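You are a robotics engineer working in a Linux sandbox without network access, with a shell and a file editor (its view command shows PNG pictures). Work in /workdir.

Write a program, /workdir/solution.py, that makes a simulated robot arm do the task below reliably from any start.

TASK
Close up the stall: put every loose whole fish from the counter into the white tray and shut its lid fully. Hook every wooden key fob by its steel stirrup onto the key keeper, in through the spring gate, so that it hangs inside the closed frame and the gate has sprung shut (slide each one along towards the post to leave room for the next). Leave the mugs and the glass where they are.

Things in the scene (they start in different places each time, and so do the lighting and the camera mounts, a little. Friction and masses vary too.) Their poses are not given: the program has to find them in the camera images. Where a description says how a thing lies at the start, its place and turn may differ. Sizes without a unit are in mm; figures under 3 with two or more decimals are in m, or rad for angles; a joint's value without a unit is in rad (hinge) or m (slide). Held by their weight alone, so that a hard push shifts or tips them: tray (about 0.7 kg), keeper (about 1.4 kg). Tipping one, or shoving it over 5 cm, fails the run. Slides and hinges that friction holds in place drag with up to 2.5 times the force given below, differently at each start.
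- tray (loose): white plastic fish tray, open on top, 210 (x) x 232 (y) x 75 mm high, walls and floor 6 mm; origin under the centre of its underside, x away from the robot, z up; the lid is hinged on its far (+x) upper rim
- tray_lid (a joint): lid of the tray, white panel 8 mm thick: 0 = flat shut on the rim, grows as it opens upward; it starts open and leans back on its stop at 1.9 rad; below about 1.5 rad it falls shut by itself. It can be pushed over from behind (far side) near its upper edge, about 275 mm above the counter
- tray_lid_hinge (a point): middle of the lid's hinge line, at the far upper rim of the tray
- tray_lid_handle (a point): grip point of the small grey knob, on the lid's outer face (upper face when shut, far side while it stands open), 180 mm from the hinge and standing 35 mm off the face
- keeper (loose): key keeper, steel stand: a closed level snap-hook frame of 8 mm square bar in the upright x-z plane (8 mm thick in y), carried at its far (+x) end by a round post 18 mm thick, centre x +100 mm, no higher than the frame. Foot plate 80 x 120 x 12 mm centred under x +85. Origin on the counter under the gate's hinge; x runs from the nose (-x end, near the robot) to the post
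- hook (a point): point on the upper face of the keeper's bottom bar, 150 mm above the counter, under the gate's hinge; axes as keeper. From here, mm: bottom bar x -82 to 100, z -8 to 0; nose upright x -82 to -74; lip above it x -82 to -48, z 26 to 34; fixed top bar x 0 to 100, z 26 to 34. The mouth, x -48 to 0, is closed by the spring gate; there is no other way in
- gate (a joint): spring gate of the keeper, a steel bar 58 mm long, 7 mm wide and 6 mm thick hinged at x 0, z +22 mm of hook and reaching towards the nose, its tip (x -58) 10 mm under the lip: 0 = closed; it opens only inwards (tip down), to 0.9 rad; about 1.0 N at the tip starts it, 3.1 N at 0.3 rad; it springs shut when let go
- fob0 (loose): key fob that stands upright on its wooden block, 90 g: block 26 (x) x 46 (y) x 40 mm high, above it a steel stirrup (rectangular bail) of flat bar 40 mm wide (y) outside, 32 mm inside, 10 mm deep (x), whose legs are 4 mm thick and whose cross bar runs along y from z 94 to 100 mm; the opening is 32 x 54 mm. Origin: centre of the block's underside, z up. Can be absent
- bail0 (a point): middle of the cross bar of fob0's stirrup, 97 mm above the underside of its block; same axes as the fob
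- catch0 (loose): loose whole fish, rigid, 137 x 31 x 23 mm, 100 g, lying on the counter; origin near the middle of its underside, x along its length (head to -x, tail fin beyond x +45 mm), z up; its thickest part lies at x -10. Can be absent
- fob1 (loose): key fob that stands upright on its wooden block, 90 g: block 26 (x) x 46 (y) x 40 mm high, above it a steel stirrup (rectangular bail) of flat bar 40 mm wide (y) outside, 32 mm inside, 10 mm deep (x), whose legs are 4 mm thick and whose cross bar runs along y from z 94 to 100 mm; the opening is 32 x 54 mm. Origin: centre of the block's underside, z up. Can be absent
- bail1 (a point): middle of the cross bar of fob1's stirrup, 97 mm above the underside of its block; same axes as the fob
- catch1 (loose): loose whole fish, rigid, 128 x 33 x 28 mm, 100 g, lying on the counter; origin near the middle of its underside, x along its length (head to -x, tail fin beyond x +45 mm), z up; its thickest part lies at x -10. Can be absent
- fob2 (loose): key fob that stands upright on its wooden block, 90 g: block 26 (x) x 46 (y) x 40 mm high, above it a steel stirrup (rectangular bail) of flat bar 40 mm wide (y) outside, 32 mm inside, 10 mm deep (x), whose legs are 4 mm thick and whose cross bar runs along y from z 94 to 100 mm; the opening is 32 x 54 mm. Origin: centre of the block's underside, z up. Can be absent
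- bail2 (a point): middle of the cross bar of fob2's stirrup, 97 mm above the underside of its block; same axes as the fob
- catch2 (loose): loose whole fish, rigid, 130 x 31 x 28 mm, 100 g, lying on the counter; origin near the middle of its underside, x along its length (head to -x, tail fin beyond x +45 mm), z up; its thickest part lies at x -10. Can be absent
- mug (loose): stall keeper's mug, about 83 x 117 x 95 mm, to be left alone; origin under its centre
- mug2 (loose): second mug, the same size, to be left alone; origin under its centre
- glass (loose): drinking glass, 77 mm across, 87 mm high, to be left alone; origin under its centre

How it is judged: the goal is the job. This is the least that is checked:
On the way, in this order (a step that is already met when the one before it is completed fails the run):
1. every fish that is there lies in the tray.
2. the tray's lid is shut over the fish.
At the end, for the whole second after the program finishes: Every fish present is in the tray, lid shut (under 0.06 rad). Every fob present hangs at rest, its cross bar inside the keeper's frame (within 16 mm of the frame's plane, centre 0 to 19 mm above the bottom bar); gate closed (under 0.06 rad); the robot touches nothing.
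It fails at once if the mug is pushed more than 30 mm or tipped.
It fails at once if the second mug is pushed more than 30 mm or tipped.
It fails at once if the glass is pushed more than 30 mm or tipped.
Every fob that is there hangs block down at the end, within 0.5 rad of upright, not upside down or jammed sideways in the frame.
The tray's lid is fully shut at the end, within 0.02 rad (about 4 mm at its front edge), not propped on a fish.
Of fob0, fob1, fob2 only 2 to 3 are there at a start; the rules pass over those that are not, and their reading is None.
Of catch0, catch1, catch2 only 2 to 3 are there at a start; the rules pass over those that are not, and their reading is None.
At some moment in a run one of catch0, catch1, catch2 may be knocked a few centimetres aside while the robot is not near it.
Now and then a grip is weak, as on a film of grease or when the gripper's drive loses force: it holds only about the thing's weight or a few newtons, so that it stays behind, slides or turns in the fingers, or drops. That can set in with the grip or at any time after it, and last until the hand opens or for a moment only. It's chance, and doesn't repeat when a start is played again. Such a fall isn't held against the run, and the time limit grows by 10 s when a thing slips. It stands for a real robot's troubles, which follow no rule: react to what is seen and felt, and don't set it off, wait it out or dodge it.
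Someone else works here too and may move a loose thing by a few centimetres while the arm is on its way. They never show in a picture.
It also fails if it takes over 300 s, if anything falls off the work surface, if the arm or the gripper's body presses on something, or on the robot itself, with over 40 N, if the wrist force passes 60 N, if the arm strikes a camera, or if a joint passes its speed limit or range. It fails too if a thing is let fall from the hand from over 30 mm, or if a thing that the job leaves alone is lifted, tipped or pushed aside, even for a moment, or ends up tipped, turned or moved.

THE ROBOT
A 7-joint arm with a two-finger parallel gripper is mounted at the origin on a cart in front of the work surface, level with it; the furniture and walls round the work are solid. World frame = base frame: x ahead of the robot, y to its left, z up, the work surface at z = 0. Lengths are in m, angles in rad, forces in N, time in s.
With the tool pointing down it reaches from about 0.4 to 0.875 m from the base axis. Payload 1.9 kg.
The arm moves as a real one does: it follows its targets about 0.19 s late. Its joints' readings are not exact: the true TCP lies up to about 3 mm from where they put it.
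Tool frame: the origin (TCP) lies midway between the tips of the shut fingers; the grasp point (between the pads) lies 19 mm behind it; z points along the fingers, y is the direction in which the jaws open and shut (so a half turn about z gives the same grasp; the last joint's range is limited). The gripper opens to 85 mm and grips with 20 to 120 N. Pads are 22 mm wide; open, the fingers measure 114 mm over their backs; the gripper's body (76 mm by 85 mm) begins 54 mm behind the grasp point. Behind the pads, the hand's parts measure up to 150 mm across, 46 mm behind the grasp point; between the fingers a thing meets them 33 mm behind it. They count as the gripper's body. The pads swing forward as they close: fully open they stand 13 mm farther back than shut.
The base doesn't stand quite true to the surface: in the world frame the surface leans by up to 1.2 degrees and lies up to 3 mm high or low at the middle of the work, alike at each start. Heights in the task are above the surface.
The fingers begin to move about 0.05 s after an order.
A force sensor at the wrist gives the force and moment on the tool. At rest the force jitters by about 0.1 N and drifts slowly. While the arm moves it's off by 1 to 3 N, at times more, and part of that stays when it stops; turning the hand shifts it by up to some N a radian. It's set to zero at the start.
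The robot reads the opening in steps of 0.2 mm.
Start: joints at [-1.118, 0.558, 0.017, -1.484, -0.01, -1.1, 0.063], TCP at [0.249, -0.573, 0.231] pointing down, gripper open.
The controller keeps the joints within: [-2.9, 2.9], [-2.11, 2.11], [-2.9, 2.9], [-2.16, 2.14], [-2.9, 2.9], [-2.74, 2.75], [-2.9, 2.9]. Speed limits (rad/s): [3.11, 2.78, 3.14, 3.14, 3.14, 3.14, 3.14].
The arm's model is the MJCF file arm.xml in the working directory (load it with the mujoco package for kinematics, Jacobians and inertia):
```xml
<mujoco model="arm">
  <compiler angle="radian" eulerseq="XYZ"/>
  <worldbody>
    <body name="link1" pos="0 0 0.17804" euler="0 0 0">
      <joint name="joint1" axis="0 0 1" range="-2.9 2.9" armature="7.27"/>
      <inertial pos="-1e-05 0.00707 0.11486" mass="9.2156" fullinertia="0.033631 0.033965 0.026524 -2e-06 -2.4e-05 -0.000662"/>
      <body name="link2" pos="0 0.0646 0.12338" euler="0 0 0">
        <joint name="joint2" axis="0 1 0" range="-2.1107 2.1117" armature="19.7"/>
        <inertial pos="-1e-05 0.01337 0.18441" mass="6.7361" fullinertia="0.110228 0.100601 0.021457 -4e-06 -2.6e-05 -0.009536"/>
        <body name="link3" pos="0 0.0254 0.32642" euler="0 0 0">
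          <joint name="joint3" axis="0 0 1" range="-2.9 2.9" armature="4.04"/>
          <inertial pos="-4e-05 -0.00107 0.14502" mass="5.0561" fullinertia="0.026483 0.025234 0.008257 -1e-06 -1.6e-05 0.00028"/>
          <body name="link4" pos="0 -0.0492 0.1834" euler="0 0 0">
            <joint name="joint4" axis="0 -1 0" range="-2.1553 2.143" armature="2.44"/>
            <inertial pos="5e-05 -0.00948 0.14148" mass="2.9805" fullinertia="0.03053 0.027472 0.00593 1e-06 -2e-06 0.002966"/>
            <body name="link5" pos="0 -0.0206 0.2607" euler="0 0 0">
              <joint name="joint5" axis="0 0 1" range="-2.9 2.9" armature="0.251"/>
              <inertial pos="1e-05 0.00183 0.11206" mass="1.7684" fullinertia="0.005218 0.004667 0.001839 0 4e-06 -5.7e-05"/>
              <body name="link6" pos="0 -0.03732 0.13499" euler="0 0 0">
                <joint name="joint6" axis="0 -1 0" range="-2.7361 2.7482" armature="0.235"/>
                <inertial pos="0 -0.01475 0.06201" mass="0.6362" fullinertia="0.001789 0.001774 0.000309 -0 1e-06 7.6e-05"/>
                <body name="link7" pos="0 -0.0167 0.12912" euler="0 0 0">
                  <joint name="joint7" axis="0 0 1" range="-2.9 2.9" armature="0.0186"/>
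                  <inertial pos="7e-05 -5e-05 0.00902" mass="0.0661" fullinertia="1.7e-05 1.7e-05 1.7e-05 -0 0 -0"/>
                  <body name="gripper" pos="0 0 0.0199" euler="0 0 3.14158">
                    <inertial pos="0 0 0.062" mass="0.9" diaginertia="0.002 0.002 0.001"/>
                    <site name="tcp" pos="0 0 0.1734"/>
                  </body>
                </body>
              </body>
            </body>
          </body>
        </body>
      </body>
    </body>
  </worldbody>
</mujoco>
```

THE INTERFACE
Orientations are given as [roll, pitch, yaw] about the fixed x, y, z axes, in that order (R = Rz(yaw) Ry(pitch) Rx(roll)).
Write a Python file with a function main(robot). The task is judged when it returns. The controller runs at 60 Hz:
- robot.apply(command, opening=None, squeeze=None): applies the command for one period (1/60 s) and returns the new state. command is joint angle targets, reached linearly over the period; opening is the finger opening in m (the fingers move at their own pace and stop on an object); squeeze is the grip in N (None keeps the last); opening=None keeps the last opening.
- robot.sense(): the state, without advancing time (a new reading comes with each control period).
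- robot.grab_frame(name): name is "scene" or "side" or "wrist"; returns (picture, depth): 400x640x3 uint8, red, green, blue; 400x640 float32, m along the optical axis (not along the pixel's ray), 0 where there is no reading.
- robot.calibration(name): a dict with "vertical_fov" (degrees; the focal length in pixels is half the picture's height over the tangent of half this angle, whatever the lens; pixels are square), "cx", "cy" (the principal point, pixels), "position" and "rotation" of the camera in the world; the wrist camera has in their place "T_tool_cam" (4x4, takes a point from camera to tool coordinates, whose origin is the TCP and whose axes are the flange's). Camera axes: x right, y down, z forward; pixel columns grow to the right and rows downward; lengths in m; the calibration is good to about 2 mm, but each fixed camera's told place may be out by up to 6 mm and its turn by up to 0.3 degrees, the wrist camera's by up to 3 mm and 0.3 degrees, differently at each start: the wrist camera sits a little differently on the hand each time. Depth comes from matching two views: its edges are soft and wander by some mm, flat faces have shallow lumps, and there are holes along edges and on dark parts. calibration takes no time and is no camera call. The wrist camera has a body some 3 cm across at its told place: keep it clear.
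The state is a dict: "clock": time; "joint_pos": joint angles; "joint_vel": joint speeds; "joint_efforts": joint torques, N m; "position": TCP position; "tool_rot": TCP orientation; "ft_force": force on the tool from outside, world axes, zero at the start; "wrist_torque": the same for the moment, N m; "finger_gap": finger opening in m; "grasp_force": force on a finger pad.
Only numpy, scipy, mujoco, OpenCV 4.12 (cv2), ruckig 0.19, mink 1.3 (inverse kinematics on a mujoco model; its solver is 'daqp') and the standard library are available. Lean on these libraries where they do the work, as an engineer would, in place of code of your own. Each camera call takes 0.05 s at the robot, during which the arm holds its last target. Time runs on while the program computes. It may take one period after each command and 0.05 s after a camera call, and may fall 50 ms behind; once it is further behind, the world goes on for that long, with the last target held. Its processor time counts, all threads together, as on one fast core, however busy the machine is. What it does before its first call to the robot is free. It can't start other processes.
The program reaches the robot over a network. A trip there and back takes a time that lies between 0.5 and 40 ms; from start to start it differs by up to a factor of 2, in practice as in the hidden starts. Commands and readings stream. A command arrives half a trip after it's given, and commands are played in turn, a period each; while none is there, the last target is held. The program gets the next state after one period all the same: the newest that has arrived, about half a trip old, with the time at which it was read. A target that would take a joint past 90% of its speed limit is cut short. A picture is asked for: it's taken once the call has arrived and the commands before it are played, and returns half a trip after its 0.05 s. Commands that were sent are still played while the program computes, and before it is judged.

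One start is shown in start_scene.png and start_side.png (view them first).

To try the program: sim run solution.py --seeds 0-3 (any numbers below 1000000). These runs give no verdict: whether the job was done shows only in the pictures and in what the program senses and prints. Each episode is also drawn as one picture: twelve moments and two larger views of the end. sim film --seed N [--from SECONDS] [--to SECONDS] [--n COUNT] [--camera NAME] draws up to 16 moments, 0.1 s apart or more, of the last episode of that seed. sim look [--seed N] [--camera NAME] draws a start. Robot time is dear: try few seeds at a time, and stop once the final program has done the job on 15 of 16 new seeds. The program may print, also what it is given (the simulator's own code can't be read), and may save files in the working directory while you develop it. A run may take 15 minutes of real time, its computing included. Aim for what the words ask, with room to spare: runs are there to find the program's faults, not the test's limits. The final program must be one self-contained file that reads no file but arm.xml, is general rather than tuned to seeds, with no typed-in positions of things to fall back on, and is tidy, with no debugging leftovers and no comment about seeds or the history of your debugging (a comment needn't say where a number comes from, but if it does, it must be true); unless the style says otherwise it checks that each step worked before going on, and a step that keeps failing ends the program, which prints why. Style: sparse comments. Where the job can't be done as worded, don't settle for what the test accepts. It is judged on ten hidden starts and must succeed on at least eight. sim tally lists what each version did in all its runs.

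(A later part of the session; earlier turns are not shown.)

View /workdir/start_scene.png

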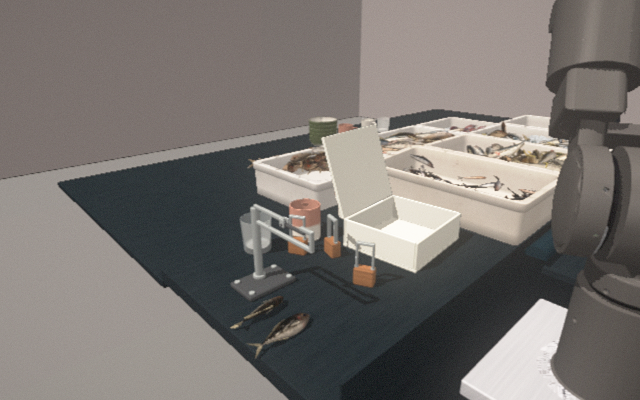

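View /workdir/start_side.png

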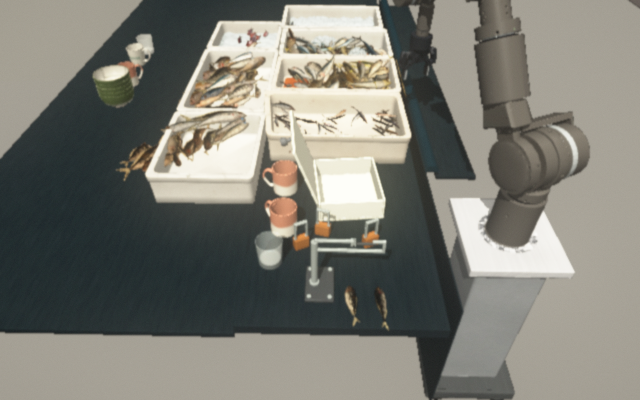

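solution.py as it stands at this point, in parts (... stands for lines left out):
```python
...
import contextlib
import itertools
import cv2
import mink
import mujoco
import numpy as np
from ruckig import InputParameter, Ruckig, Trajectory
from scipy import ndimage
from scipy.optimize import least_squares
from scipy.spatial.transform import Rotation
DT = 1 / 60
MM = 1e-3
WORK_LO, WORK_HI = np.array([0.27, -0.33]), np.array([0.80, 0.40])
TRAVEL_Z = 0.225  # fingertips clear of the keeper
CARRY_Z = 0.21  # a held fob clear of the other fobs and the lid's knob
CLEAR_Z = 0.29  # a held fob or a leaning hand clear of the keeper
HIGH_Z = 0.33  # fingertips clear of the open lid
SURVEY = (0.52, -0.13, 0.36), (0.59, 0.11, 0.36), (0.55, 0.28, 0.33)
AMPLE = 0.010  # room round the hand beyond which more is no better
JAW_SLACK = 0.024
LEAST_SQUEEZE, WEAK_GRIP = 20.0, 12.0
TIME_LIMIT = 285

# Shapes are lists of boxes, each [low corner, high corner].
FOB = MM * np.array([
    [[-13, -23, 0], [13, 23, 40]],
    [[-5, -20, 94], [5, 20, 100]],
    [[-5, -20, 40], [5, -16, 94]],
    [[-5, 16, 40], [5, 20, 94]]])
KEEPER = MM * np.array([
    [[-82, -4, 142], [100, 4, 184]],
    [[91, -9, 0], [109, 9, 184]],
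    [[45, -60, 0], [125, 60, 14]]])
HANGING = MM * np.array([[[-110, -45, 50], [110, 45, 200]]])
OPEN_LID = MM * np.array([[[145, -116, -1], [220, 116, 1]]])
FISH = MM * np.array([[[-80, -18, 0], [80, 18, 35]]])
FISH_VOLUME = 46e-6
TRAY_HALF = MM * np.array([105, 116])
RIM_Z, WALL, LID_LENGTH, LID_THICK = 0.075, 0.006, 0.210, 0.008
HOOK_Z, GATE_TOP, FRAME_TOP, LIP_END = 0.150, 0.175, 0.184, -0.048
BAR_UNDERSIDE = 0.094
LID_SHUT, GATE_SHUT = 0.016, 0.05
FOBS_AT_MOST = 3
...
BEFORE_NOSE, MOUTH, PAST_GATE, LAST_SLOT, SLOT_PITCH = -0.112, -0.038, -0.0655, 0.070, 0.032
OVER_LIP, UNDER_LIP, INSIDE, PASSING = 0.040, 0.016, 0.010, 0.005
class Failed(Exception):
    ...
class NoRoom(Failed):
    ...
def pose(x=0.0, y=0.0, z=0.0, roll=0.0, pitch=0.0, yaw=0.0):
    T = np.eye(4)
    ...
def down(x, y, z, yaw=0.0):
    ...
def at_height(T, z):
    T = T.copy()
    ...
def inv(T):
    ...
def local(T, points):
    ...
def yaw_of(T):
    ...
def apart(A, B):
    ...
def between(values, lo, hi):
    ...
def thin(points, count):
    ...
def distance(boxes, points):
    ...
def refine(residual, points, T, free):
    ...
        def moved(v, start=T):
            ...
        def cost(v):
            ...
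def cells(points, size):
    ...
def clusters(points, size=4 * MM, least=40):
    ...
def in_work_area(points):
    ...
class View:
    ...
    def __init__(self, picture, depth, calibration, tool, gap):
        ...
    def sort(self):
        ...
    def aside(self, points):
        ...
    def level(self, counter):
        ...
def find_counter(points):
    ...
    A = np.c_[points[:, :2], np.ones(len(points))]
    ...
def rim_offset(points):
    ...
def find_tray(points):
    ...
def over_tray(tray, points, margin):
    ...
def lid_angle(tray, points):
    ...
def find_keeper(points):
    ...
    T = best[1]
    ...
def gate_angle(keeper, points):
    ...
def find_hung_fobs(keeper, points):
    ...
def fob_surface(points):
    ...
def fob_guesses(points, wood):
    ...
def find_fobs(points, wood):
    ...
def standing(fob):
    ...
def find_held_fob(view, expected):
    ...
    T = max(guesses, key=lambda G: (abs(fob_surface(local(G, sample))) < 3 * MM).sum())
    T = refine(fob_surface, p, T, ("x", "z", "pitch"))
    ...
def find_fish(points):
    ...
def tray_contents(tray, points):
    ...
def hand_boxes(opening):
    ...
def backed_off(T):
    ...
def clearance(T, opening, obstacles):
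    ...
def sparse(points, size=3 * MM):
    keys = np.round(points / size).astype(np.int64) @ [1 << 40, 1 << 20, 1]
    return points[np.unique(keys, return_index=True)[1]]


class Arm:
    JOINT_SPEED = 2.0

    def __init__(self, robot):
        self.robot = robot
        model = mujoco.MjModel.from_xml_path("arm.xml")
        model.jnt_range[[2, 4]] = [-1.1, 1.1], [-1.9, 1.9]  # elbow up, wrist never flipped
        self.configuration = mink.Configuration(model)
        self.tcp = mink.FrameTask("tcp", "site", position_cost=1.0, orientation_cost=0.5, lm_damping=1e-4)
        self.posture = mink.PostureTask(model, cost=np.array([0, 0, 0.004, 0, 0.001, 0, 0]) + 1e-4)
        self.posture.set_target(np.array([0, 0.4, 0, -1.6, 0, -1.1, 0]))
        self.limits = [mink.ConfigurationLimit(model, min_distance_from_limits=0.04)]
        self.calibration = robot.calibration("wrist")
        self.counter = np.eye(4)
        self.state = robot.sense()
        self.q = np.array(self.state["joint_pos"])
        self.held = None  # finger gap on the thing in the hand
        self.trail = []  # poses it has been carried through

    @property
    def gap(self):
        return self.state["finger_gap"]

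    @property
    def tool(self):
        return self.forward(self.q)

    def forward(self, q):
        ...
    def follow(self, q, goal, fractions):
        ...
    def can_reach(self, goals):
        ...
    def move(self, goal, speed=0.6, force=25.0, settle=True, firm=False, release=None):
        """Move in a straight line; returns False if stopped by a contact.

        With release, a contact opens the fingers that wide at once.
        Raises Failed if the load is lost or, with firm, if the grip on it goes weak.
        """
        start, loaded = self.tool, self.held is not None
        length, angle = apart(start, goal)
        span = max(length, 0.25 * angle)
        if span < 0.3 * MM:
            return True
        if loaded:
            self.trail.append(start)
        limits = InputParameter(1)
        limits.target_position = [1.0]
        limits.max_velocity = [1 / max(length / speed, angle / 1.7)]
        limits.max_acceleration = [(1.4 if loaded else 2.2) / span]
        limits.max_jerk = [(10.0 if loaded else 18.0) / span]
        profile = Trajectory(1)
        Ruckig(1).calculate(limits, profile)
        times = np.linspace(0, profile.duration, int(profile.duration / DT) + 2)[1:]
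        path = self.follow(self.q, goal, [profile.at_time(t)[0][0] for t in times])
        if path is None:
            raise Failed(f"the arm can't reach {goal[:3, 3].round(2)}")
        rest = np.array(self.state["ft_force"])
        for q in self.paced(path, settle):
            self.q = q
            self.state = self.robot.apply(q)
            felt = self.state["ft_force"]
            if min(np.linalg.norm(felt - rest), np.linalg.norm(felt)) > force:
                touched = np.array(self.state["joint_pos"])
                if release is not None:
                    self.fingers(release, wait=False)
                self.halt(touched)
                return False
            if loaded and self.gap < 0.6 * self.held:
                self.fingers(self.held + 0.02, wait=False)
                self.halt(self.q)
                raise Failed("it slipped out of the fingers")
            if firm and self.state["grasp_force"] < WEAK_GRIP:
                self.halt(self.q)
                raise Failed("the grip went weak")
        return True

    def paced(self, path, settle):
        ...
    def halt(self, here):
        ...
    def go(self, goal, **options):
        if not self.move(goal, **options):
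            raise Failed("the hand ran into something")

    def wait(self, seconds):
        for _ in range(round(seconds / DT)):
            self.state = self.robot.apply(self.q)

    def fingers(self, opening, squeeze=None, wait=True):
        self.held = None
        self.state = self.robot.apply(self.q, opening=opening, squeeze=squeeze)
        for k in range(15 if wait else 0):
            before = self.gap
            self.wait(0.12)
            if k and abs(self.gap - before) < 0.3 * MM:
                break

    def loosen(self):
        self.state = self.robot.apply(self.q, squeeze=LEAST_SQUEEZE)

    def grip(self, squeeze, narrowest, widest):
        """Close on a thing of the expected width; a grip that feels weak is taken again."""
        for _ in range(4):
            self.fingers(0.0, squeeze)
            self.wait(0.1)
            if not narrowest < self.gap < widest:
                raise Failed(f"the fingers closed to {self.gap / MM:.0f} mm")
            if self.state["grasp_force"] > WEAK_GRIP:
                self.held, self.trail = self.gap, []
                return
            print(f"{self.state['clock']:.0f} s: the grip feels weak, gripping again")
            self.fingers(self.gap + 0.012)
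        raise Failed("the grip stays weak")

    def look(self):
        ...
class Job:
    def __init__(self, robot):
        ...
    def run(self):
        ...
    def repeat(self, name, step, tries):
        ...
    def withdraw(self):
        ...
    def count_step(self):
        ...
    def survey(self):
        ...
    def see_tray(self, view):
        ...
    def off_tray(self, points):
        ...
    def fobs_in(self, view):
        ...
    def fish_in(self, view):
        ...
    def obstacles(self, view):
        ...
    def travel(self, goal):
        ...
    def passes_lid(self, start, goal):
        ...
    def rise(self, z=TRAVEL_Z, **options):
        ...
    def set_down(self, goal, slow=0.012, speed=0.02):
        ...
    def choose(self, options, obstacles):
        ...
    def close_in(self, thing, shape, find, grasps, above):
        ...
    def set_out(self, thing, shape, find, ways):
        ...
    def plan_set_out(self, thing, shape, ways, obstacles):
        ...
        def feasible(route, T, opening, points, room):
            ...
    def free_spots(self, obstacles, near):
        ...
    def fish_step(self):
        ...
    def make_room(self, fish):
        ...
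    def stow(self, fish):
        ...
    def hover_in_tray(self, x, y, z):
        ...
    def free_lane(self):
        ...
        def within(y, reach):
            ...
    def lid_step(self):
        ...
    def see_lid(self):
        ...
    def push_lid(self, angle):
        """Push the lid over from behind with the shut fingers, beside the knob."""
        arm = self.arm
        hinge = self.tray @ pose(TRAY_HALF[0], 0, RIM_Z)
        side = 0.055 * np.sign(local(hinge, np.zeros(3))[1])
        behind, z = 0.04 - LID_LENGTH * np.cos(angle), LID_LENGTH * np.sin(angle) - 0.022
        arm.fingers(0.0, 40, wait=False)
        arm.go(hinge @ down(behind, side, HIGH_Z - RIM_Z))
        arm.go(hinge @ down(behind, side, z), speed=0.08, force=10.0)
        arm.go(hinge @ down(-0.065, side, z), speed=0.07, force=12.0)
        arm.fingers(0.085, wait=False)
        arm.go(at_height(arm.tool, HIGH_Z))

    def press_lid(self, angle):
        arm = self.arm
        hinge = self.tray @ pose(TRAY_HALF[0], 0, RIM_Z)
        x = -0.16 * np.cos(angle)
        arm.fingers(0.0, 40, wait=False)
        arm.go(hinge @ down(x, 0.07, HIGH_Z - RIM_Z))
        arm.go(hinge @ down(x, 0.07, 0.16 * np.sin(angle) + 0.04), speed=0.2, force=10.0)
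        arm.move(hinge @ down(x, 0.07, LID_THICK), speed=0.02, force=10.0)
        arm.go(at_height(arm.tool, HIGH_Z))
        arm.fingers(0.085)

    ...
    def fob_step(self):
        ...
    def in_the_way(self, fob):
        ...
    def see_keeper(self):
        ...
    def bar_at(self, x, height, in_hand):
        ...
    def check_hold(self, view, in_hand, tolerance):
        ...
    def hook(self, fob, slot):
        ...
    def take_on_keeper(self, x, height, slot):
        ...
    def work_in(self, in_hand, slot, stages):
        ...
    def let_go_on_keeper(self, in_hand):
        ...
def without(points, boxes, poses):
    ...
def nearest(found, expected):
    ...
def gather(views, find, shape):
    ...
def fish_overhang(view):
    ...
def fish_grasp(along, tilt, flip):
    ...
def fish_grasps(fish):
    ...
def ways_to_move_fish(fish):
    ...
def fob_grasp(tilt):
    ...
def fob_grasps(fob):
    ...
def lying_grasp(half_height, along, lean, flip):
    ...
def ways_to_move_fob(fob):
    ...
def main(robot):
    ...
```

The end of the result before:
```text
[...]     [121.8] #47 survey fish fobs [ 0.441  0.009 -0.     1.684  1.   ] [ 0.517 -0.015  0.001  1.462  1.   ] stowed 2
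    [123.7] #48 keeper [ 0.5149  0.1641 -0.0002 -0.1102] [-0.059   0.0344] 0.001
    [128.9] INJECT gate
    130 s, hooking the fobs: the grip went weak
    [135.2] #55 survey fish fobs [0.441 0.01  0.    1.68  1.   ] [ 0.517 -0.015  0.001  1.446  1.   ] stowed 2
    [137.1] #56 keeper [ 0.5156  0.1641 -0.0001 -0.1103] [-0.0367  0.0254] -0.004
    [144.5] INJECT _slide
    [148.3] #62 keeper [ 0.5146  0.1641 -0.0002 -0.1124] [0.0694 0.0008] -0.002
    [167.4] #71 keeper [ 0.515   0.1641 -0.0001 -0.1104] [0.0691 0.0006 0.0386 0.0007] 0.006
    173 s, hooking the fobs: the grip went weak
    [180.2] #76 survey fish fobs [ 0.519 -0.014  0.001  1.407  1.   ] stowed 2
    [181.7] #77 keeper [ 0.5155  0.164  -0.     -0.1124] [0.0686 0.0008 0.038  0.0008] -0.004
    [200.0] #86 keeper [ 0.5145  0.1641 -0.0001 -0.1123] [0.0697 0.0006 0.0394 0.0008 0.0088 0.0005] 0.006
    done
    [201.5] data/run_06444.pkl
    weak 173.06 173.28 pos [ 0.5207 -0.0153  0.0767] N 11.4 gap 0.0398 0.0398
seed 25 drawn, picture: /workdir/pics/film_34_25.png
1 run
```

```bash
cd /workdir; python - <<'E'
s=open('solution.py').read()
def rep(a,b):
    global s
    assert s.count(a)==1,(s.count(a),a);s=s.replace(a,b)
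rep("LEAST_SQUEEZE, WEAK_GRIP = 20.0, 12.0\n","LEAST_SQUEEZE = 20.0\n")
rep('''if firm and self.state["grasp_force"] < WEAK_GRIP:''','''if firm and self.weak:''')
rep('''if self.state["grasp_force"] > WEAK_GRIP:''','''if not self.weak:''')
rep('''    @property
    def tool(self):''','''    @property
    def weak(self):
        return self.state["grasp_force"] < 0.5 * self.squeeze

    @property
    def tool(self):''')
rep('''        self.held = None  # finger gap''','''        self.squeeze = LEAST_SQUEEZE
        self.held = None  # finger gap''')
rep('''    def fingers(self, opening, squeeze=None, wait=True):
        self.held = None
        self.state = self.robot.apply(self.q, opening=opening, squeeze=squeeze)''','''    def fingers(self, opening, squeeze=40.0, wait=True):
        self.held, self.squeeze = None, squeeze
        self.state = self.robot.apply(self.q, opening=opening, squeeze=squeeze)''')
rep('''        self.state = self.robot.apply(self.q, squeeze=LEAST_SQUEEZE)''','''        self.squeeze = LEAST_SQUEEZE
        self.state = self.robot.apply(self.q, squeeze=self.squeeze)''')
s=s.replace("arm.fingers(0.0, 40, wait=False)","arm.fingers(0.0, wait=False)")
open('solution.py','w').write(s)
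E
sed -n 1,60p solution.py; sed -n '/^# -* arm/,/^# -* the job/p' solution.py
```

```bash
cd /workdir; sed -n '/^# -* the job/,$p' solution.py; awk 'length>120' solution.py | wc -l
```

```text
"""Close up the stall: fish into the tray, lid shut, key fobs onto the keeper.

Poses are 4x4 matrices in the counter's frame: the world frame levelled so that z is the
height above the counter. Everything is measured with the wrist camera just before it is used.
"""
import contextlib
import itertools

import cv2
import mink
import mujoco
import numpy as np
from ruckig import InputParameter, Ruckig, Trajectory
from scipy import ndimage
from scipy.optimize import least_squares
from scipy.spatial.transform import Rotation

DT = 1 / 60
MM = 1e-3
WORK_LO, WORK_HI = np.array([0.27, -0.33]), np.array([0.80, 0.40])
TRAVEL_Z = 0.225  # fingertips clear of the keeper
CARRY_Z = 0.21  # a held fob clear of the other fobs and the lid's knob
CLEAR_Z = 0.29  # a held fob or a leaning hand clear of the keeper
HIGH_Z = 0.33  # fingertips clear of the open lid
SURVEY = (0.52, -0.13, 0.36), (0.59, 0.11, 0.36), (0.55, 0.28, 0.33)
AMPLE = 0.010  # room round the hand beyond which more is no better
JAW_SLACK = 0.024
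LEAST_SQUEEZE = 20.0
TIME_LIMIT = 285

# Shapes are lists of boxes, each [low corner, high corner].
FOB = MM * np.array([
    [[-13, -23, 0], [13, 23, 40]],
    [[-5, -20, 94], [5, 20, 100]],
    [[-5, -20, 40], [5, -16, 94]],
    [[-5, 16, 40], [5, 20, 94]]])
KEEPER = MM * np.array([
    [[-82, -4, 142], [100, 4, 184]],
    [[91, -9, 0], [109, 9, 184]],
    [[45, -60, 0], [125, 60, 14]]])
HANGING = MM * np.array([[[-110, -45, 50], [110, 45, 200]]])
OPEN_LID = MM * np.array([[[145, -116, -1], [220, 116, 1]]])
FISH = MM * np.array([[[-80, -18, 0], [80, 18, 35]]])
FISH_VOLUME = 46e-6
TRAY_HALF = MM * np.array([105, 116])
RIM_Z, WALL, LID_LENGTH, LID_THICK = 0.075, 0.006, 0.210, 0.008
HOOK_Z, GATE_TOP, FRAME_TOP, LIP_END = 0.150, 0.175, 0.184, -0.048
BAR_UNDERSIDE = 0.094
LID_SHUT, GATE_SHUT = 0.016, 0.05
FOBS_AT_MOST = 3

# The cross bar's way in: places along the keeper, and heights of its underside above the bottom bar.
BEFORE_NOSE, MOUTH, PAST_GATE, LAST_SLOT, SLOT_PITCH = -0.112, -0.038, -0.0655, 0.070, 0.032
OVER_LIP, UNDER_LIP, INSIDE, PASSING = 0.040, 0.016, 0.010, 0.005


class Failed(Exception):
    """A step did not work."""


# ---------------------------------------------------------------- arm

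def hand_boxes(opening):
    """The hand in the tool frame, drawn out backwards so that it covers the approach as well."""
    inner, back = opening / 2, -0.33
    boxes = [[[-0.040, -0.045, back], [0.040, 0.045, -0.073]],
             [[-0.020, -0.068, back], [0.020, 0.068, -0.075]],
             [[0.030, -0.030, back], [0.090, 0.012, -0.122]],
             [[-0.055, -0.055, back], [0.055, 0.055, -0.170]]]
    for half, thick, front in ((0.012, 0.015, 0.0), (0.020, 0.036, -0.040)):
        boxes += [[[-half, inner, back], [half, inner + thick, front]],
                  [[-half, -inner - thick, back], [half, -inner, front]]]
    return np.array(boxes)


def backed_off(T):
    return T @ pose(z=-0.07)


def clearance(T, opening, obstacles):
    """Room left round the open hand on its way from above to the pose T."""
    boxes = hand_boxes(opening)
    corners = np.array([c for box in boxes[:4] for c in itertools.product(*box.T)])
    room = local(inv(T), corners)[:, 2].min()
    stops = [T] if T[2, 2] < -0.99 else [T] + [pose(z=z) @ backed_off(T) for z in np.arange(0.03, 0.18, 0.03)]
    for stop in stops:
        p = local(stop, obstacles)
        p = p[(abs(p[:, :2]) < 0.11).all(axis=1) & (p[:, 2] < 0.02)]
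        if len(p) > 3:
            room = min(room, np.partition(distance(boxes, p), 2)[2])
    return room


def sparse(points, size=3 * MM):
    keys = np.round(points / size).astype(np.int64) @ [1 << 40, 1 << 20, 1]
    return points[np.unique(keys, return_index=True)[1]]


class Arm:
    JOINT_SPEED = 2.0

    def __init__(self, robot):
        self.robot = robot
        model = mujoco.MjModel.from_xml_path("arm.xml")
        model.jnt_range[[2, 4]] = [-1.1, 1.1], [-1.9, 1.9]  # elbow up, wrist never flipped
        self.configuration = mink.Configuration(model)
        self.tcp = mink.FrameTask("tcp", "site", position_cost=1.0, orientation_cost=0.5, lm_damping=1e-4)
        self.posture = mink.PostureTask(model, cost=np.array([0, 0, 0.004, 0, 0.001, 0, 0]) + 1e-4)
        self.posture.set_target(np.array([0, 0.4, 0, -1.6, 0, -1.1, 0]))
        self.limits = [mink.ConfigurationLimit(model, min_distance_from_limits=0.04)]
        self.calibration = robot.calibration("wrist")
        self.counter = np.eye(4)
        self.state = robot.sense()
        self.q = np.array(self.state["joint_pos"])
        self.squeeze = LEAST_SQUEEZE
        self.held = None  # finger gap on the thing in the hand
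        self.trail = []  # poses it has been carried through

    @property
    def gap(self):
        return self.state["finger_gap"]

    @property
    def weak(self):
        return self.state["grasp_force"] < 0.5 * self.squeeze

    @property
    def tool(self):
        return self.forward(self.q)

    def forward(self, q):
        self.configuration.update(q)
        return inv(self.counter) @ self.configuration.get_transform_frame_to_world("tcp", "site").as_matrix()

    def follow(self, q, goal, fractions):
        """Joint angles along the straight line to the goal, or None if the arm can't stay on it."""
        start = self.forward(q)
        yaws = yaw_of(start), yaw_of(goal)
        leans = [Rotation.from_matrix((pose(yaw=-yaw) @ T)[:3, :3]) for yaw, T in zip(yaws, (start, goal))]
        f = np.asarray(fractions)[:, None]
        line = np.tile(np.eye(4), (len(f), 1, 1))
        line[:, :3, 3] = start[:3, 3] + f * (goal - start)[:3, 3]
        line[:, :3, :3] = (Rotation.from_euler("z", yaws[0] + f * (yaws[1] - yaws[0])) * leans[0]
                           * Rotation.from_rotvec(f * (leans[0].inv() * leans[1]).as_rotvec())).as_matrix()
        path = []
        for T in self.counter @ line:
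            self.tcp.set_target(mink.SE3.from_matrix(T))
            for _ in range(12):
                step = mink.solve_ik(self.configuration, [self.tcp, self.posture], 1.0, "daqp",
                                     damping=1e-4, limits=self.limits)
                self.configuration.integrate_inplace(step, 1.0)
                error = np.linalg.norm(self.tcp.compute_error(self.configuration) * [1, 1, 1, 0.2, 0.2, 0.2])
                if error < 0.2 * MM:
                    break
            if error > 2 * MM:
                return None
            path.append(self.configuration.q)
        return np.array(path)

    def can_reach(self, goals):
        q = self.q
        for goal in goals:
            path = self.follow(q, goal, np.linspace(0.05, 1, 20))
            if path is None:
                return False
            q = path[-1]
        return True

    def move(self, goal, speed=0.6, force=25.0, settle=True, firm=False, release=None):
        """Move in a straight line; returns False if stopped by a contact.

        With release, a contact opens the fingers that wide at once.
        Raises Failed if the load is lost or, with firm, if the grip on it goes weak.
        """
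        start, loaded = self.tool, self.held is not None
        length, angle = apart(start, goal)
        span = max(length, 0.25 * angle)
        if span < 0.3 * MM:
            return True
        if loaded:
            self.trail.append(start)
        limits = InputParameter(1)
        limits.target_position = [1.0]
        limits.max_velocity = [1 / max(length / speed, angle / 1.7)]
        limits.max_acceleration = [(1.4 if loaded else 2.2) / span]
        limits.max_jerk = [(10.0 if loaded else 18.0) / span]
        profile = Trajectory(1)
        Ruckig(1).calculate(limits, profile)
        times = np.linspace(0, profile.duration, int(profile.duration / DT) + 2)[1:]
        path = self.follow(self.q, goal, [profile.at_time(t)[0][0] for t in times])
        if path is None:
            raise Failed(f"the arm can't reach {goal[:3, 3].round(2)}")
        rest = np.array(self.state["ft_force"])
        for q in self.paced(path, settle):
            self.q = q
            self.state = self.robot.apply(q)
            felt = self.state["ft_force"]
            if min(np.linalg.norm(felt - rest), np.linalg.norm(felt)) > force:
                touched = np.array(self.state["joint_pos"])
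                if release is not None:
                    self.fingers(release, wait=False)
                self.halt(touched)
                return False
            if loaded and self.gap < 0.6 * self.held:
                self.fingers(self.held + 0.02, wait=False)
                self.halt(self.q)
                raise Failed("it slipped out of the fingers")
            if firm and self.weak:
                self.halt(self.q)
                raise Failed("the grip went weak")
        return True

    def paced(self, path, settle):
        """Targets along the path within the joint speed, then at its end until the arm has caught up."""
        for q in path:
            yield from np.linspace(self.q, q, int(abs(q - self.q).max() / (self.JOINT_SPEED * DT)) + 2)[1:]
        for k in range(60 if settle else 8):
            if k > 10 and abs(self.state["joint_vel"]).max() < 0.008:
                return
            yield self.q

    def halt(self, here):
        for q in self.paced([here], True):
            self.q = q
            self.state = self.robot.apply(q)

    def go(self, goal, **options):
        if not self.move(goal, **options):
            raise Failed("the hand ran into something")

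    def wait(self, seconds):
        for _ in range(round(seconds / DT)):
            self.state = self.robot.apply(self.q)

    def fingers(self, opening, squeeze=40.0, wait=True):
        self.held, self.squeeze = None, squeeze
        self.state = self.robot.apply(self.q, opening=opening, squeeze=squeeze)
        for k in range(15 if wait else 0):
            before = self.gap
            self.wait(0.12)
            if k and abs(self.gap - before) < 0.3 * MM:
                break

    def loosen(self):
        self.squeeze = LEAST_SQUEEZE
        self.state = self.robot.apply(self.q, squeeze=self.squeeze)

    def grip(self, squeeze, narrowest, widest):
        """Close on a thing of the expected width; a grip that feels weak is taken again."""
        for _ in range(4):
            self.fingers(0.0, squeeze)
            self.wait(0.1)
            if not narrowest < self.gap < widest:
                raise Failed(f"the fingers closed to {self.gap / MM:.0f} mm")
            if not self.weak:
                self.held, self.trail = self.gap, []
                return
            print(f"{self.state['clock']:.0f} s: the grip feels weak, gripping again")
            self.fingers(self.gap + 0.012)
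        raise Failed("the grip stays weak")

    def look(self):
        picture, depth = self.robot.grab_frame("wrist")
        self.wait(DT)
        tool = inv(self.counter) @ pose(*self.state["position"], *self.state["tool_rot"])
        return View(picture, depth, self.calibration, tool, self.gap)


# ---------------------------------------------------------------- the job
```

```text
# ---------------------------------------------------------------- the job

class Job:
    def __init__(self, robot):
        self.arm = Arm(robot)
        self.tray = self.keeper = None
        self.lid_open = True
        self.contents = np.empty((0, 3))
        self.stowed = self.fish_count = self.fob_count = 0
        self.fish, self.fobs = [], []
        self.fixtures = self.bare = None
        self.opening = 0.085

    def run(self):
        self.arm.go(at_height(self.arm.tool, HIGH_Z + 0.03), settle=False)
        self.repeat("looking over the stall", self.count_step, tries=3)
        self.repeat("stowing the fish", self.fish_step, tries=5)
        self.repeat("shutting the lid", self.lid_step, tries=3)
        self.repeat("hooking the fobs", self.fob_step, tries=6)
        self.arm.wait(1.5)
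        print("done")

    def repeat(self, name, step, tries):
        """Take steps until one reports that nothing is left to do; look afresh after a failed one."""
        failures = 0
        while True:
            if self.arm.state["clock"] > TIME_LIMIT:
                raise Failed(f"{name}: out of time")
            try:
                if failures:
                    self.withdraw()
                    self.survey()
                if step():
                    return
                failures = 0
            except Failed as reason:
                failures += 1
                print(f"{self.arm.state['clock']:.0f} s, {name}: {reason}")
                if failures == tries:
                    self.withdraw()
                    raise Failed(f"{name} failed {tries} times in a row, last because {reason}") from None

    def withdraw(self):
        """Put back whatever is in the hand and rise clear."""
        arm = self.arm
        if arm.held is not None and arm.trail:
            origin, *trail = arm.trail
            try:
                for stop in trail[::-1]:
                    if stop[2, 3] > origin[2, 3] + 0.04:
                        arm.go(stop, speed=0.4, settle=False)
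                self.set_down(pose(z=0.003) @ origin, slow=0.035, speed=0.012)
            except Failed as reason:
                print(f"putting it back: {reason}")
                if arm.held is not None:
                    raise
        arm.fingers(self.opening)
        if arm.tool[2, 3] < TRAVEL_Z:
            self.rise()

    # ------------------------------------------------------------ looking

    def count_step(self):
        self.survey()
        self.fish_count, self.fob_count = len(self.fish) + self.stowed, len(self.fobs)
        print(f"found {self.fish_count} fish and {self.fob_count} fobs")
        return True

    def survey(self):
        arm = self.arm
        arm.fingers(0.085, wait=False)
        stops = SURVEY if arm.tool[1, 3] < 0.1 else SURVEY[::-1]
        views = []
        for stop in stops:
            self.travel(down(*stop))
            views.append(arm.look())
        if self.tray is None:
            counter = find_counter(np.vstack([thin(view.all, 30000) for view in views]))
            arm.counter = arm.counter @ counter
            for view in views:
                view.level(counter)
        if stops is not SURVEY:
            views.reverse()
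        if self.lid_open:
            self.see_tray(views[0])
        for view in views[1:]:
            with contextlib.suppress(Failed):
                self.keeper = find_keeper(self.off_tray(view.points))
                break
        if self.keeper is None:
            raise Failed("the keeper is not in sight")
        self.fobs = gather(views, self.fobs_in, FOB)
        self.fish = gather(views, self.fish_in, FISH) if self.lid_open else []
        fixtures = sparse(np.vstack([view.obstacles[view.aside(view.obstacles) < 0.22] for view in views]))
        self.fixtures = without(without(fixtures, FOB, self.fobs), FISH, self.fish)
        self.bare = sparse(np.vstack([view.all[abs(view.all[:, 2]) < 5 * MM] for view in views]), 0.01)

    def see_tray(self, view):
        self.tray = find_tray(view.points)
        self.contents, amount = tray_contents(self.tray, view.all)
        self.stowed = round(amount)

    def off_tray(self, points):
        p = local(self.tray, points)
        lid = self.lid_open & (p[:, 2] > RIM_Z) & (abs(p[:, 1]) < 0.122) & between(p[:, 0], 0, 0.23)
        return points[~(over_tray(self.tray, points, 4 * MM) & (p[:, 2] < 0.087)) & ~lid]

    def fobs_in(self, view):
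        hanging = distance(HANGING, local(self.keeper, view.wood)) < 0
        return find_fobs(self.off_tray(view.points), view.wood[~hanging])

    def fish_in(self, view):
        points = without(self.off_tray(view.points), KEEPER, [self.keeper])
        return find_fish(without(points, FOB, self.fobs))

    def obstacles(self, view):
        return np.vstack([self.fixtures, sparse(view.obstacles)])

    # ------------------------------------------------------------ moving

    def travel(self, goal):
        """Go to a pose over the work, round or over the open lid."""
        arm = self.arm
        start = arm.tool
        route = [goal]
        if self.tray is not None and self.lid_open and not self.passes_lid(start, goal):
            front = self.tray @ pose(-0.01, np.sign(local(self.tray, (start + goal)[:3, 3] / 2)[1]) * 0.17)
            via = down(front[0, 3], front[1, 3], goal[2, 3], yaw_of(goal))
            if self.passes_lid(start, via) and self.passes_lid(via, goal):
                route = [via, goal]
            else:
                top = max(HIGH_Z + 0.07 * (arm.held is not None), start[2, 3], goal[2, 3])
                route = [at_height(start, top), at_height(goal, top), goal]
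        for stop in route:
            arm.go(stop, settle=stop is goal)

    def passes_lid(self, start, goal):
        p = local(self.tray, np.linspace(start[:3, 3], goal[:3, 3], 30))
        beside = distance(OPEN_LID, p * [1, 1, 0]) > 0.09
        return (beside | (p[:, 2] > HIGH_Z - 0.02)).all()

    def rise(self, z=TRAVEL_Z, **options):
        arm = self.arm
        if arm.tool[2, 2] > -0.99:
            arm.go(backed_off(arm.tool), speed=0.12, settle=False, **options)
        arm.go(at_height(arm.tool, z), speed=0.4, **{"settle": False, **options})

    def set_down(self, goal, slow=0.012, speed=0.02):
        """Take the load down to a pose, the last part slowly and loosely; let go there or on touching."""
        arm = self.arm
        way = (arm.tool - goal)[:3, 3]
        if np.linalg.norm(way) > slow:
            arm.go(pose(*way * slow / np.linalg.norm(way)) @ goal, speed=0.25, force=15.0)
        arm.loosen()
        arm.move(goal, speed=speed, force=5.0, release=self.opening)
        arm.fingers(self.opening)

    def choose(self, options, obstacles):
        """The reachable (pose, opening, penalty) that leaves the hand the most room."""
        centre = options[0][0][:3, 3]
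        obstacles = obstacles[np.linalg.norm(obstacles[:, :2] - centre[:2], axis=1) < 0.2]
        ranked = []
        for T, opening, penalty in sorted(options, key=lambda option: option[2]):
            if any(score >= AMPLE - penalty for score, _, _ in ranked):
                break
            room = min(clearance(T, opening, obstacles), AMPLE)
            if room > 2 * MM and self.arm.can_reach([at_height(backed_off(T), TRAVEL_Z), T]):
                ranked.append((room - penalty, T, opening))
        if not ranked:
            raise NoRoom("there is no room for the hand")
        return max(ranked, key=lambda option: option[0])[1:]

    def close_in(self, thing, shape, find, grasps, above):
        """Bring the open fingers round a thing, finding it again on the way down."""
        arm = self.arm
        grasp, self.opening = self.choose(grasps(thing), self.fixtures)
        arm.fingers(0.085, wait=False)
        self.travel(down(*grasp[:2, 3], TRAVEL_Z, yaw_of(grasp)))
        for _ in range(3):
            view = arm.look()
            thing = nearest(find(view), thing)
            grasp, self.opening = self.choose(grasps(thing), without(self.obstacles(view), shape, [thing]))
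            ready = grasp @ pose(z=-above)
            arm.fingers(self.opening, wait=False)
            sideways, turn = apart(arm.tool, at_height(ready, TRAVEL_Z))
            if sideways > 0.006 or turn > 0.08:
                self.travel(at_height(ready, TRAVEL_Z))
            arm.go(ready, speed=0.35, force=15.0)
            seen = nearest(find(arm.look()), thing)
            shift = seen[:3, 3] - thing[:3, 3]
            if np.linalg.norm(shift) < 0.008:
                arm.go(pose(*shift[:2]) @ grasp, speed=0.1, force=10.0)
                return inv(grasp) @ thing
            arm.go(at_height(ready, TRAVEL_Z))
        raise Failed("it does not stay where it was seen")

    def set_out(self, thing, shape, find, ways):
        """Move a thing that has fallen over or is hemmed in to a place where it is easier to take."""
        arm = self.arm
        self.travel(down(*thing[:2, 3], CLEAR_Z))
        view = arm.look()
        thing = nearest(find(view), thing)
        grasp, place, width = self.plan_set_out(thing, shape, ways, sparse(self.obstacles(view), 5 * MM))
        self.opening = width + JAW_SLACK
        arm.fingers(self.opening, wait=False)
        self.travel(at_height(backed_off(grasp), CLEAR_Z))
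        arm.go(backed_off(grasp), speed=0.25, force=12.0)
        arm.go(grasp, speed=0.06, force=10.0)
        arm.grip(50, 0.7 * width - 0.002, width + 0.008)
        self.rise(CLEAR_Z, firm=True)
        self.travel(at_height(place, CLEAR_Z))
        self.set_down(place, slow=0.025, speed=0.015)
        self.rise(CLEAR_Z)
        self.survey()

    def plan_set_out(self, thing, shape, ways, obstacles):
        """(grasp, place, width) of the first way of moving the thing for which there is room and reach."""
        def feasible(route, T, opening, points, room):
            return clearance(T, opening, points) > room and self.arm.can_reach(route + [at_height(T, CLEAR_Z), T])

        others = without(obstacles, shape, [thing])
        spots = self.free_spots(others, thing[:2, 3])
        for grasp, width, set_down, next_grasp in ways(thing):
            opening = width + JAW_SLACK
            route = [at_height(backed_off(grasp), CLEAR_Z)]
            if not feasible(route, grasp, opening, obstacles, 4 * MM):
                continue
            for spot, turn in itertools.product(spots, np.radians([0, 45, -45, 90, -90, 135, -135, 180])):
                site = pose(*spot, yaw=yaw_of(grasp) - yaw_of(set_down) + turn)
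                place = site @ set_down
                if (distance(shape, local(place @ inv(grasp) @ thing, others)).min() > AMPLE
                        and feasible(route, place, opening, others, AMPLE)
                        and any(feasible([], site @ next_grasp @ pose(yaw=flip), 0.07, others, AMPLE)
                                for flip in (0, np.pi))):
                    return grasp, place, width
        raise NoRoom("there is no room to get at it")

    def free_spots(self, obstacles, near):
        """A few places with bare counter all round them, the roomiest and nearest first."""
        index, bare = cells(self.bare[in_work_area(self.bare)], 0.01)
        bare[index] = 1
        bare = ndimage.binary_closing(bare, iterations=3)
        bare[cells(obstacles[in_work_area(obstacles)], 0.01)[0]] = False
        room = ndimage.distance_transform_edt(bare) * 0.01
        spots = WORK_LO + (np.argwhere(room >= 0.045) + 0.5) * 0.01
        cost = 0.1 * np.linalg.norm(spots - near, axis=1) - room[room >= 0.045]
        chosen = []
        for spot in spots[np.argsort(cost)]:
            if np.linalg.norm(spot) > 0.42 and all(np.linalg.norm(spot - other) > 0.06 for other in chosen):
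                chosen.append(spot)
        return chosen[:5]

    # ------------------------------------------------------------ fish

    def fish_step(self):
        if not self.fish:
            self.survey()
        if self.fish:
            fish = self.fish.pop(int(np.argmax([T[1, 3] for T in self.fish])))
            try:
                self.stow(fish)
            except NoRoom:
                self.make_room(fish)
            return False
        if self.stowed < self.fish_count:
            raise Failed(f"only {self.stowed} of {self.fish_count} fish are in the tray, and no other is in sight")
        return True

    def make_room(self, fish):
        """Move a fish that is hemmed in, or else one of the fobs next to it."""
        neighbours = sorted((T for T in self.fobs if apart(T, fish)[0] < 0.13), key=lambda T: apart(T, fish)[0])
        tasks = [(fish, FISH, self.fish_in, ways_to_move_fish)]
        for task in tasks + [(fob, FOB, self.fobs_in, ways_to_move_fob) for fob in neighbours]:
            with contextlib.suppress(NoRoom):
                return self.set_out(*task)
        raise Failed("there is no room to get at a fish")

    def stow(self, fish):
        arm = self.arm
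        in_hand = self.close_in(fish, FISH, self.fish_in, fish_grasps, above=0.065)
        arm.grip(40, 0.015, 0.045)
        self.rise(firm=True)
        self.travel(self.tray @ down(-0.01, 0.13, TRAVEL_Z))
        view = arm.look()
        self.see_tray(view)
        before = self.stowed
        y, floor = self.free_lane()
        x = -0.005 - in_hand[0, 3]
        droop = max(0.06 * abs(in_hand[2, 0]) + 0.003, fish_overhang(view))
        self.hover_in_tray(x, y, RIM_Z + 0.035 + droop)
        self.opening = arm.gap + 0.014
        self.set_down(self.tray @ down(x, y, floor + droop + 0.006))
        self.rise(settle=True)
        self.see_tray(arm.look())
        if self.stowed <= before:
            raise Failed("the fish is not to be seen in the tray")

    def hover_in_tray(self, x, y, z):
        """Come down to just over the rim, and start again if the tray has been moved meanwhile."""
        arm = self.arm
        for _ in range(3):
            arm.go(self.tray @ down(x, y, z + 0.05), settle=False)
            arm.go(self.tray @ down(x, y, z))
            with contextlib.suppress(Failed):
                if apart(find_tray(arm.look().points), self.tray)[0] < 0.008:
                    return
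            self.rise(settle=True)
            self.tray = find_tray(arm.look().points)
        raise Failed("the tray does not stay where it was seen")

    def free_lane(self):
        """(y, height) in the tray of the emptiest lengthwise lane, the outer ones first."""
        def within(y, reach):
            return self.contents[(abs(self.contents[:, 1] - y) < reach) & (abs(self.contents[:, 0]) < 0.07), 2]

        y = min((-0.046, 0.046, 0.0, -0.03, 0.03, -0.015, 0.015),
                key=lambda y: len(within(y, 0.018)) // 20 + len(within(y, 0.032)) // 100)
        under = within(y, 0.02)
        return y, np.percentile(under, 95) if len(under) > 40 else WALL

    # ------------------------------------------------------------ lid

    def lid_step(self):
        arm = self.arm
        angle = self.see_lid()
        if angle > 1.2:
            self.push_lid(angle)
            angle = self.see_lid()
        if LID_SHUT < angle <= 1.2:
            self.press_lid(angle)
            angle = self.see_lid()
        if angle > LID_SHUT:
            raise Failed(f"the lid is still {angle:.2f} rad open")
        self.survey()
        self.fob_count = max(self.fob_count, len(self.fobs))
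        return True

    def see_lid(self):
        self.travel(self.tray @ down(0.03, 0, HIGH_Z))
        view = self.arm.look()
        angle = lid_angle(self.tray, view.points)
        self.lid_open = angle > 0.2
        if angle > 1.2:
            self.tray = find_tray(view.points)
        return angle

    def push_lid(self, angle):
        """Push the lid over from behind with the shut fingers, beside the knob."""
        arm = self.arm
        hinge = self.tray @ pose(TRAY_HALF[0], 0, RIM_Z)
        side = 0.055 * np.sign(local(hinge, np.zeros(3))[1])
        behind, z = 0.04 - LID_LENGTH * np.cos(angle), LID_LENGTH * np.sin(angle) - 0.022
        arm.fingers(0.0, wait=False)
        arm.go(hinge @ down(behind, side, HIGH_Z - RIM_Z))
        arm.go(hinge @ down(behind, side, z), speed=0.08, force=10.0)
        arm.go(hinge @ down(-0.065, side, z), speed=0.07, force=12.0)
        arm.fingers(0.085, wait=False)
        arm.go(at_height(arm.tool, HIGH_Z))

    def press_lid(self, angle):
        arm = self.arm
        hinge = self.tray @ pose(TRAY_HALF[0], 0, RIM_Z)
        x = -0.16 * np.cos(angle)
        arm.fingers(0.0, wait=False)
        arm.go(hinge @ down(x, 0.07, HIGH_Z - RIM_Z))
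        arm.go(hinge @ down(x, 0.07, 0.16 * np.sin(angle) + 0.04), speed=0.2, force=10.0)
        arm.move(hinge @ down(x, 0.07, LID_THICK), speed=0.02, force=10.0)
        arm.go(at_height(arm.tool, HIGH_Z))
        arm.fingers(0.085)

    # ------------------------------------------------------------ fobs

    def fob_step(self):
        bars, gate = self.see_keeper()
        slot = LAST_SLOT
        for x, height in bars:
            if height > INSIDE or x < slot - 0.015:
                self.take_on_keeper(x, height, slot)
                return False
            slot = x - SLOT_PITCH
        if gate > GATE_SHUT:
            raise Failed("the gate has not sprung shut")
        if not self.fobs and len(bars) < FOBS_AT_MOST:
            self.survey()
        if not self.fobs:
            if len(bars) < self.fob_count:
                raise Failed(f"only {len(bars)} of {self.fob_count} fobs hang, and no other is in sight")
            return True
        order = [(not standing(T), abs(local(self.keeper, T[:3, 3])[1])) for T in self.fobs]
        fob = self.fobs.pop(order.index(min(order)))
        if standing(fob) and not any(map(self.in_the_way, self.fobs)):
            with contextlib.suppress(NoRoom):
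                self.hook(fob, slot)
                return False
        self.set_out(fob, FOB, self.fobs_in, ways_to_move_fob)
        return False

    def in_the_way(self, fob):
        """Whether a fob stands where one being hooked would strike it."""
        x, y, _ = local(self.keeper, fob[:3, 3])
        return standing(fob) and abs(y) < 0.05 and BEFORE_NOSE - 0.045 < x < 0.1

    def see_keeper(self):
        self.arm.fingers(0.085, wait=False)
        self.travel(self.keeper @ down(-0.02, 0, 0.26))
        view = self.arm.look()
        self.keeper = find_keeper(view.points)
        return find_hung_fobs(self.keeper, view.points), gate_angle(self.keeper, view.points)

    def bar_at(self, x, height, in_hand):
        """Tool pose that puts the held cross bar at x, with its underside so high above the bottom bar."""
        return self.keeper @ pose(x, 0, HOOK_Z + height - BAR_UNDERSIDE) @ inv(in_hand)

    def check_hold(self, view, in_hand, tolerance):
        seen = find_held_fob(view, in_hand)
        if seen is None:
            raise Failed("the fob is not where it was gripped")
        shift, turn = apart(seen @ pose(z=0.097), in_hand @ pose(z=0.097))
        if shift > tolerance or turn > 25 * tolerance:
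            raise Failed(f"the fob has moved in the fingers by {shift / MM:.0f} mm and {turn:.2f} rad")
        return seen

    def hook(self, fob, slot):
        arm = self.arm
        in_hand = self.close_in(fob, FOB, self.fobs_in, fob_grasps, above=0.045)
        if in_hand[0, 0] < 0:
            in_hand = in_hand @ pose(yaw=np.pi)
        arm.grip(45, 0.036, 0.044)
        arm.go(pose(z=0.01) @ arm.tool, speed=0.06, firm=True)
        in_hand = self.check_hold(arm.look(), in_hand, 0.008)
        self.rise(CARRY_Z, firm=True)
        x, y, _ = local(self.keeper, (arm.tool @ in_hand)[:3, 3])
        side = np.copysign(0.075, y)
        if abs(y) < 0.055 and x > -0.1:
            arm.go(pose(*self.keeper[:3, 1] * (side - y)) @ arm.tool, settle=False)
        arm.go(at_height(self.keeper @ pose(-0.105, side) @ inv(in_hand), CARRY_Z))
        self.keeper = find_keeper(arm.look().points)
        arm.go(at_height(self.bar_at(BEFORE_NOSE, OVER_LIP, in_hand), CARRY_Z), settle=False)
        arm.go(self.bar_at(BEFORE_NOSE, OVER_LIP, in_hand), speed=0.2, force=10.0)
        view = arm.look()
        self.keeper = find_keeper(view.points)
        in_hand = self.check_hold(view, in_hand, 0.006)
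        arm.go(self.bar_at(BEFORE_NOSE + 0.008, OVER_LIP, in_hand), settle=False)
        self.work_in(in_hand, slot, [(MOUTH, OVER_LIP), (MOUTH, UNDER_LIP), (PAST_GATE, PASSING)])

    def take_on_keeper(self, x, height, slot):
        """Grip a fob that is threaded on the keeper but not yet in its place, and carry on from there."""
        arm = self.arm
        in_hand = inv(fob_grasp(0))
        self.opening = 0.072
        arm.fingers(self.opening, wait=False)
        grasp = self.bar_at(x, height, in_hand)
        arm.go(at_height(grasp, TRAVEL_Z))
        arm.go(grasp, speed=0.08, force=10.0)
        arm.grip(30, 0.036, 0.044)
        in_hand = self.check_hold(arm.look(), in_hand, 0.012)
        if height < INSIDE:
            stages = [(x, PASSING)]
        elif height < UNDER_LIP + 0.007 and x < LIP_END + 0.004:
            stages = [(x, UNDER_LIP), (PAST_GATE, PASSING)]
        else:
            stages = [(x, OVER_LIP), (MOUTH, OVER_LIP), (MOUTH, UNDER_LIP), (PAST_GATE, PASSING)]
        self.work_in(in_hand, slot, stages)

    def work_in(self, in_hand, slot, stages):
        """Lead the cross bar through the stages, see the gate shut over it, slide it along and let go."""
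        arm = self.arm
        try:
            for x, height in stages:
                pressing = height < OVER_LIP
                arm.go(self.bar_at(x, height, in_hand), speed=0.05 if pressing else 0.08, force=12.0, firm=pressing)
                view = arm.look()
                self.check_hold(view, in_hand, 0.003)
            for extra in (0.0015, 0.003, None) if x < LIP_END else ():
                if gate_angle(self.keeper, view.points) < GATE_SHUT:
                    break
                if extra is None:
                    raise Failed("the gate does not spring past the cross bar")
                arm.go(self.bar_at(PAST_GATE - extra, PASSING, in_hand), speed=0.02, force=12.0)
                view = arm.look()
            arm.go(self.bar_at(slot, PASSING, in_hand), speed=0.08, force=10.0)
            self.set_down(self.bar_at(slot, 0.002, in_hand), speed=0.012)
        except Failed:
            self.let_go_on_keeper(in_hand)
            raise
        self.rise()

    def let_go_on_keeper(self, in_hand):
        """Release a threaded fob where it is borne by the frame, with the gate's spring unloaded."""
        arm = self.arm
        seen = find_held_fob(arm.look(), in_hand) if arm.held is not None else None
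        if seen is not None:
            x, _, z = local(self.keeper, (arm.tool @ seen @ pose(z=BAR_UNDERSIDE))[:3, 3])
            if x < -0.078:
                return
            if LIP_END + 0.004 < x < 0 and z > HOOK_Z + INSIDE:
                arm.move(pose(z=GATE_TOP + MM - z) @ arm.tool, speed=0.05, force=10.0)
        arm.fingers(self.opening)


def without(points, boxes, poses):
    for T in poses:
        p = local(T, points)
        near = np.flatnonzero((abs(p[:, :2]) < abs(boxes).max() + 0.01).all(axis=1))
        points = np.delete(points, near[distance(boxes, p[near]) < 5 * MM], axis=0)
    return points


def nearest(found, expected):
    close = [T for T in found if apart(T, expected)[0] < 0.07]
    if not close:
        raise Failed("it is no longer where it was seen")
    return min(close, key=lambda T: apart(T, expected)[0])


def gather(views, find, shape):
    """Each thing once, as seen in the view most nearly over it."""
    sightings = [(view.aside(T[:3, 3]), T) for view in views for T in find(view)]
    things = []
    for aside, T in sorted(sightings, key=lambda sighting: sighting[0]):
        core = (T @ pose(z=0.02))[None, :3, 3]
        if aside < 0.25 and all(distance(shape, local(known, core))[0] > 0 for known in things):
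            things.append(T)
    return things


def fish_overhang(view):
    """How far the held fish reaches down past the fingertips."""
    p = local(view.tool, view.points)
    p = p[(abs(p[:, 1]) < 0.02) & (np.linalg.norm(p - [0, 0, -0.01], axis=1) < 0.1)]
    if len(p) < 100:
        raise Failed("the fish is not in the hand")
    return np.percentile(p[:, 2], 99)


def fish_grasp(along, tilt, flip):
    """Tool pose in the fish's frame: across its body, the fingertips just off the counter."""
    return pose(along, 0, 0.004 + 0.011 * abs(tilt), pitch=tilt, yaw=flip) @ down(0, 0, 0)


def fish_grasps(fish):
    options = []
    for flip, tilt, along, opening in itertools.product(
            (0, np.pi), (0, 0.25, -0.25), (0, 0.015, -0.015, 0.03, -0.03), (0.062, 0.046)):
        T = fish @ fish_grasp(along, tilt, flip)
        penalty = 0.015 * abs(tilt) + 0.15 * abs(along) + 0.02 * (0.062 - opening)
        options.append((T, opening, penalty + 0.0005 * abs(yaw_of(T) - 0.5)))
    return options


def ways_to_move_fish(fish):
    """As ways_to_move_fob: grasps that lean too far to go into the tray."""
    for lean, along, side, flip in itertools.product((0.4, 0.6, 0.8), (0, 0.025, -0.025), (1, -1), (0, np.pi)):
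        hold = fish_grasp(along, side * lean, flip)
        yield fish @ hold, 0.028, pose(z=MM) @ hold, fish_grasp(0, 0, 0)


def fob_grasp(tilt):
    """Tool pose in the fob's frame: from above, the pads on the outside of the stirrup's legs."""
    return pose(z=BAR_UNDERSIDE, pitch=tilt) @ down(0, 0, -0.018)


def fob_grasps(fob):
    options = []
    for flip, tilt, opening in itertools.product((0, np.pi), (0, 0.15, 0.3), (0.064, 0.052)):
        T = fob @ pose(yaw=flip) @ fob_grasp(tilt)
        options.append((T, opening, 0.012 * tilt + 0.02 * (0.064 - opening) + 0.0005 * abs(yaw_of(T) + 0.5)))
    return options


def lying_grasp(half_height, along, lean, flip):
    """Tool pose relative to a fallen fob's block (x towards the stirrup), the fingertips off the counter."""
    depth = min(0.014, (half_height - 0.002 - 0.011 * abs(np.sin(lean))) / np.cos(lean))
    return pose(x=along, pitch=lean) @ down(0, 0, -depth, flip)


def ways_to_move_fob(fob):
    """(grasp, width, tool pose on setting down, next grasp), the last two relative to the new place.

    A fallen fob is stood up by gripping it with the hand leaning one way and setting it down leaning
    the other. The last resort is to lay it down again where that can be done.
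    """
    if standing(fob):
        for lean, across, side, flip in itertools.product((0, 0.45, 0.7, 0.85), (0, 1), (1, -1), (0, np.pi)):
            turn = pose(yaw=flip + across * np.pi / 2)
            hold = turn @ fob_grasp(side * lean)
            yield fob @ hold, 0.01 if across else 0.04, pose(z=MM) @ hold, fob_grasp(0)
        return
    lying = pose(*(fob @ pose(z=0.02))[:3, 3], yaw=np.arctan2(fob[1, 2], fob[0, 2]))
    flat = abs(fob[2, 0]) > abs(fob[2, 1])
    half = 0.013 if flat else 0.023
    holds = [(0.0, 0.046), (0.052, 0.04)] if flat else [(0.0, 0.026)]
    upright = pose(z=0.021, pitch=-np.pi / 2), pose(yaw=0 if flat else np.pi / 2) @ fob_grasp(0)
    laid = pose(z=half + MM), pose(z=half) @ lying_grasp(half, 0, np.pi / 4, 0)
    for leans, (rest, next_grasp) in (((45, 30, 15), upright), ((0, -20, 20, -40, 40), laid)):
        for lean, (along, width), flip in itertools.product(np.radians(leans), holds, (0, np.pi)):
            hold = lying_grasp(half, along, lean, flip)
            yield lying @ hold, width, rest @ hold, next_grasp


def main(robot):
    try:
        Job(robot).run()
    except Failed as reason:
        print(f"stopped: {reason}")
0
```

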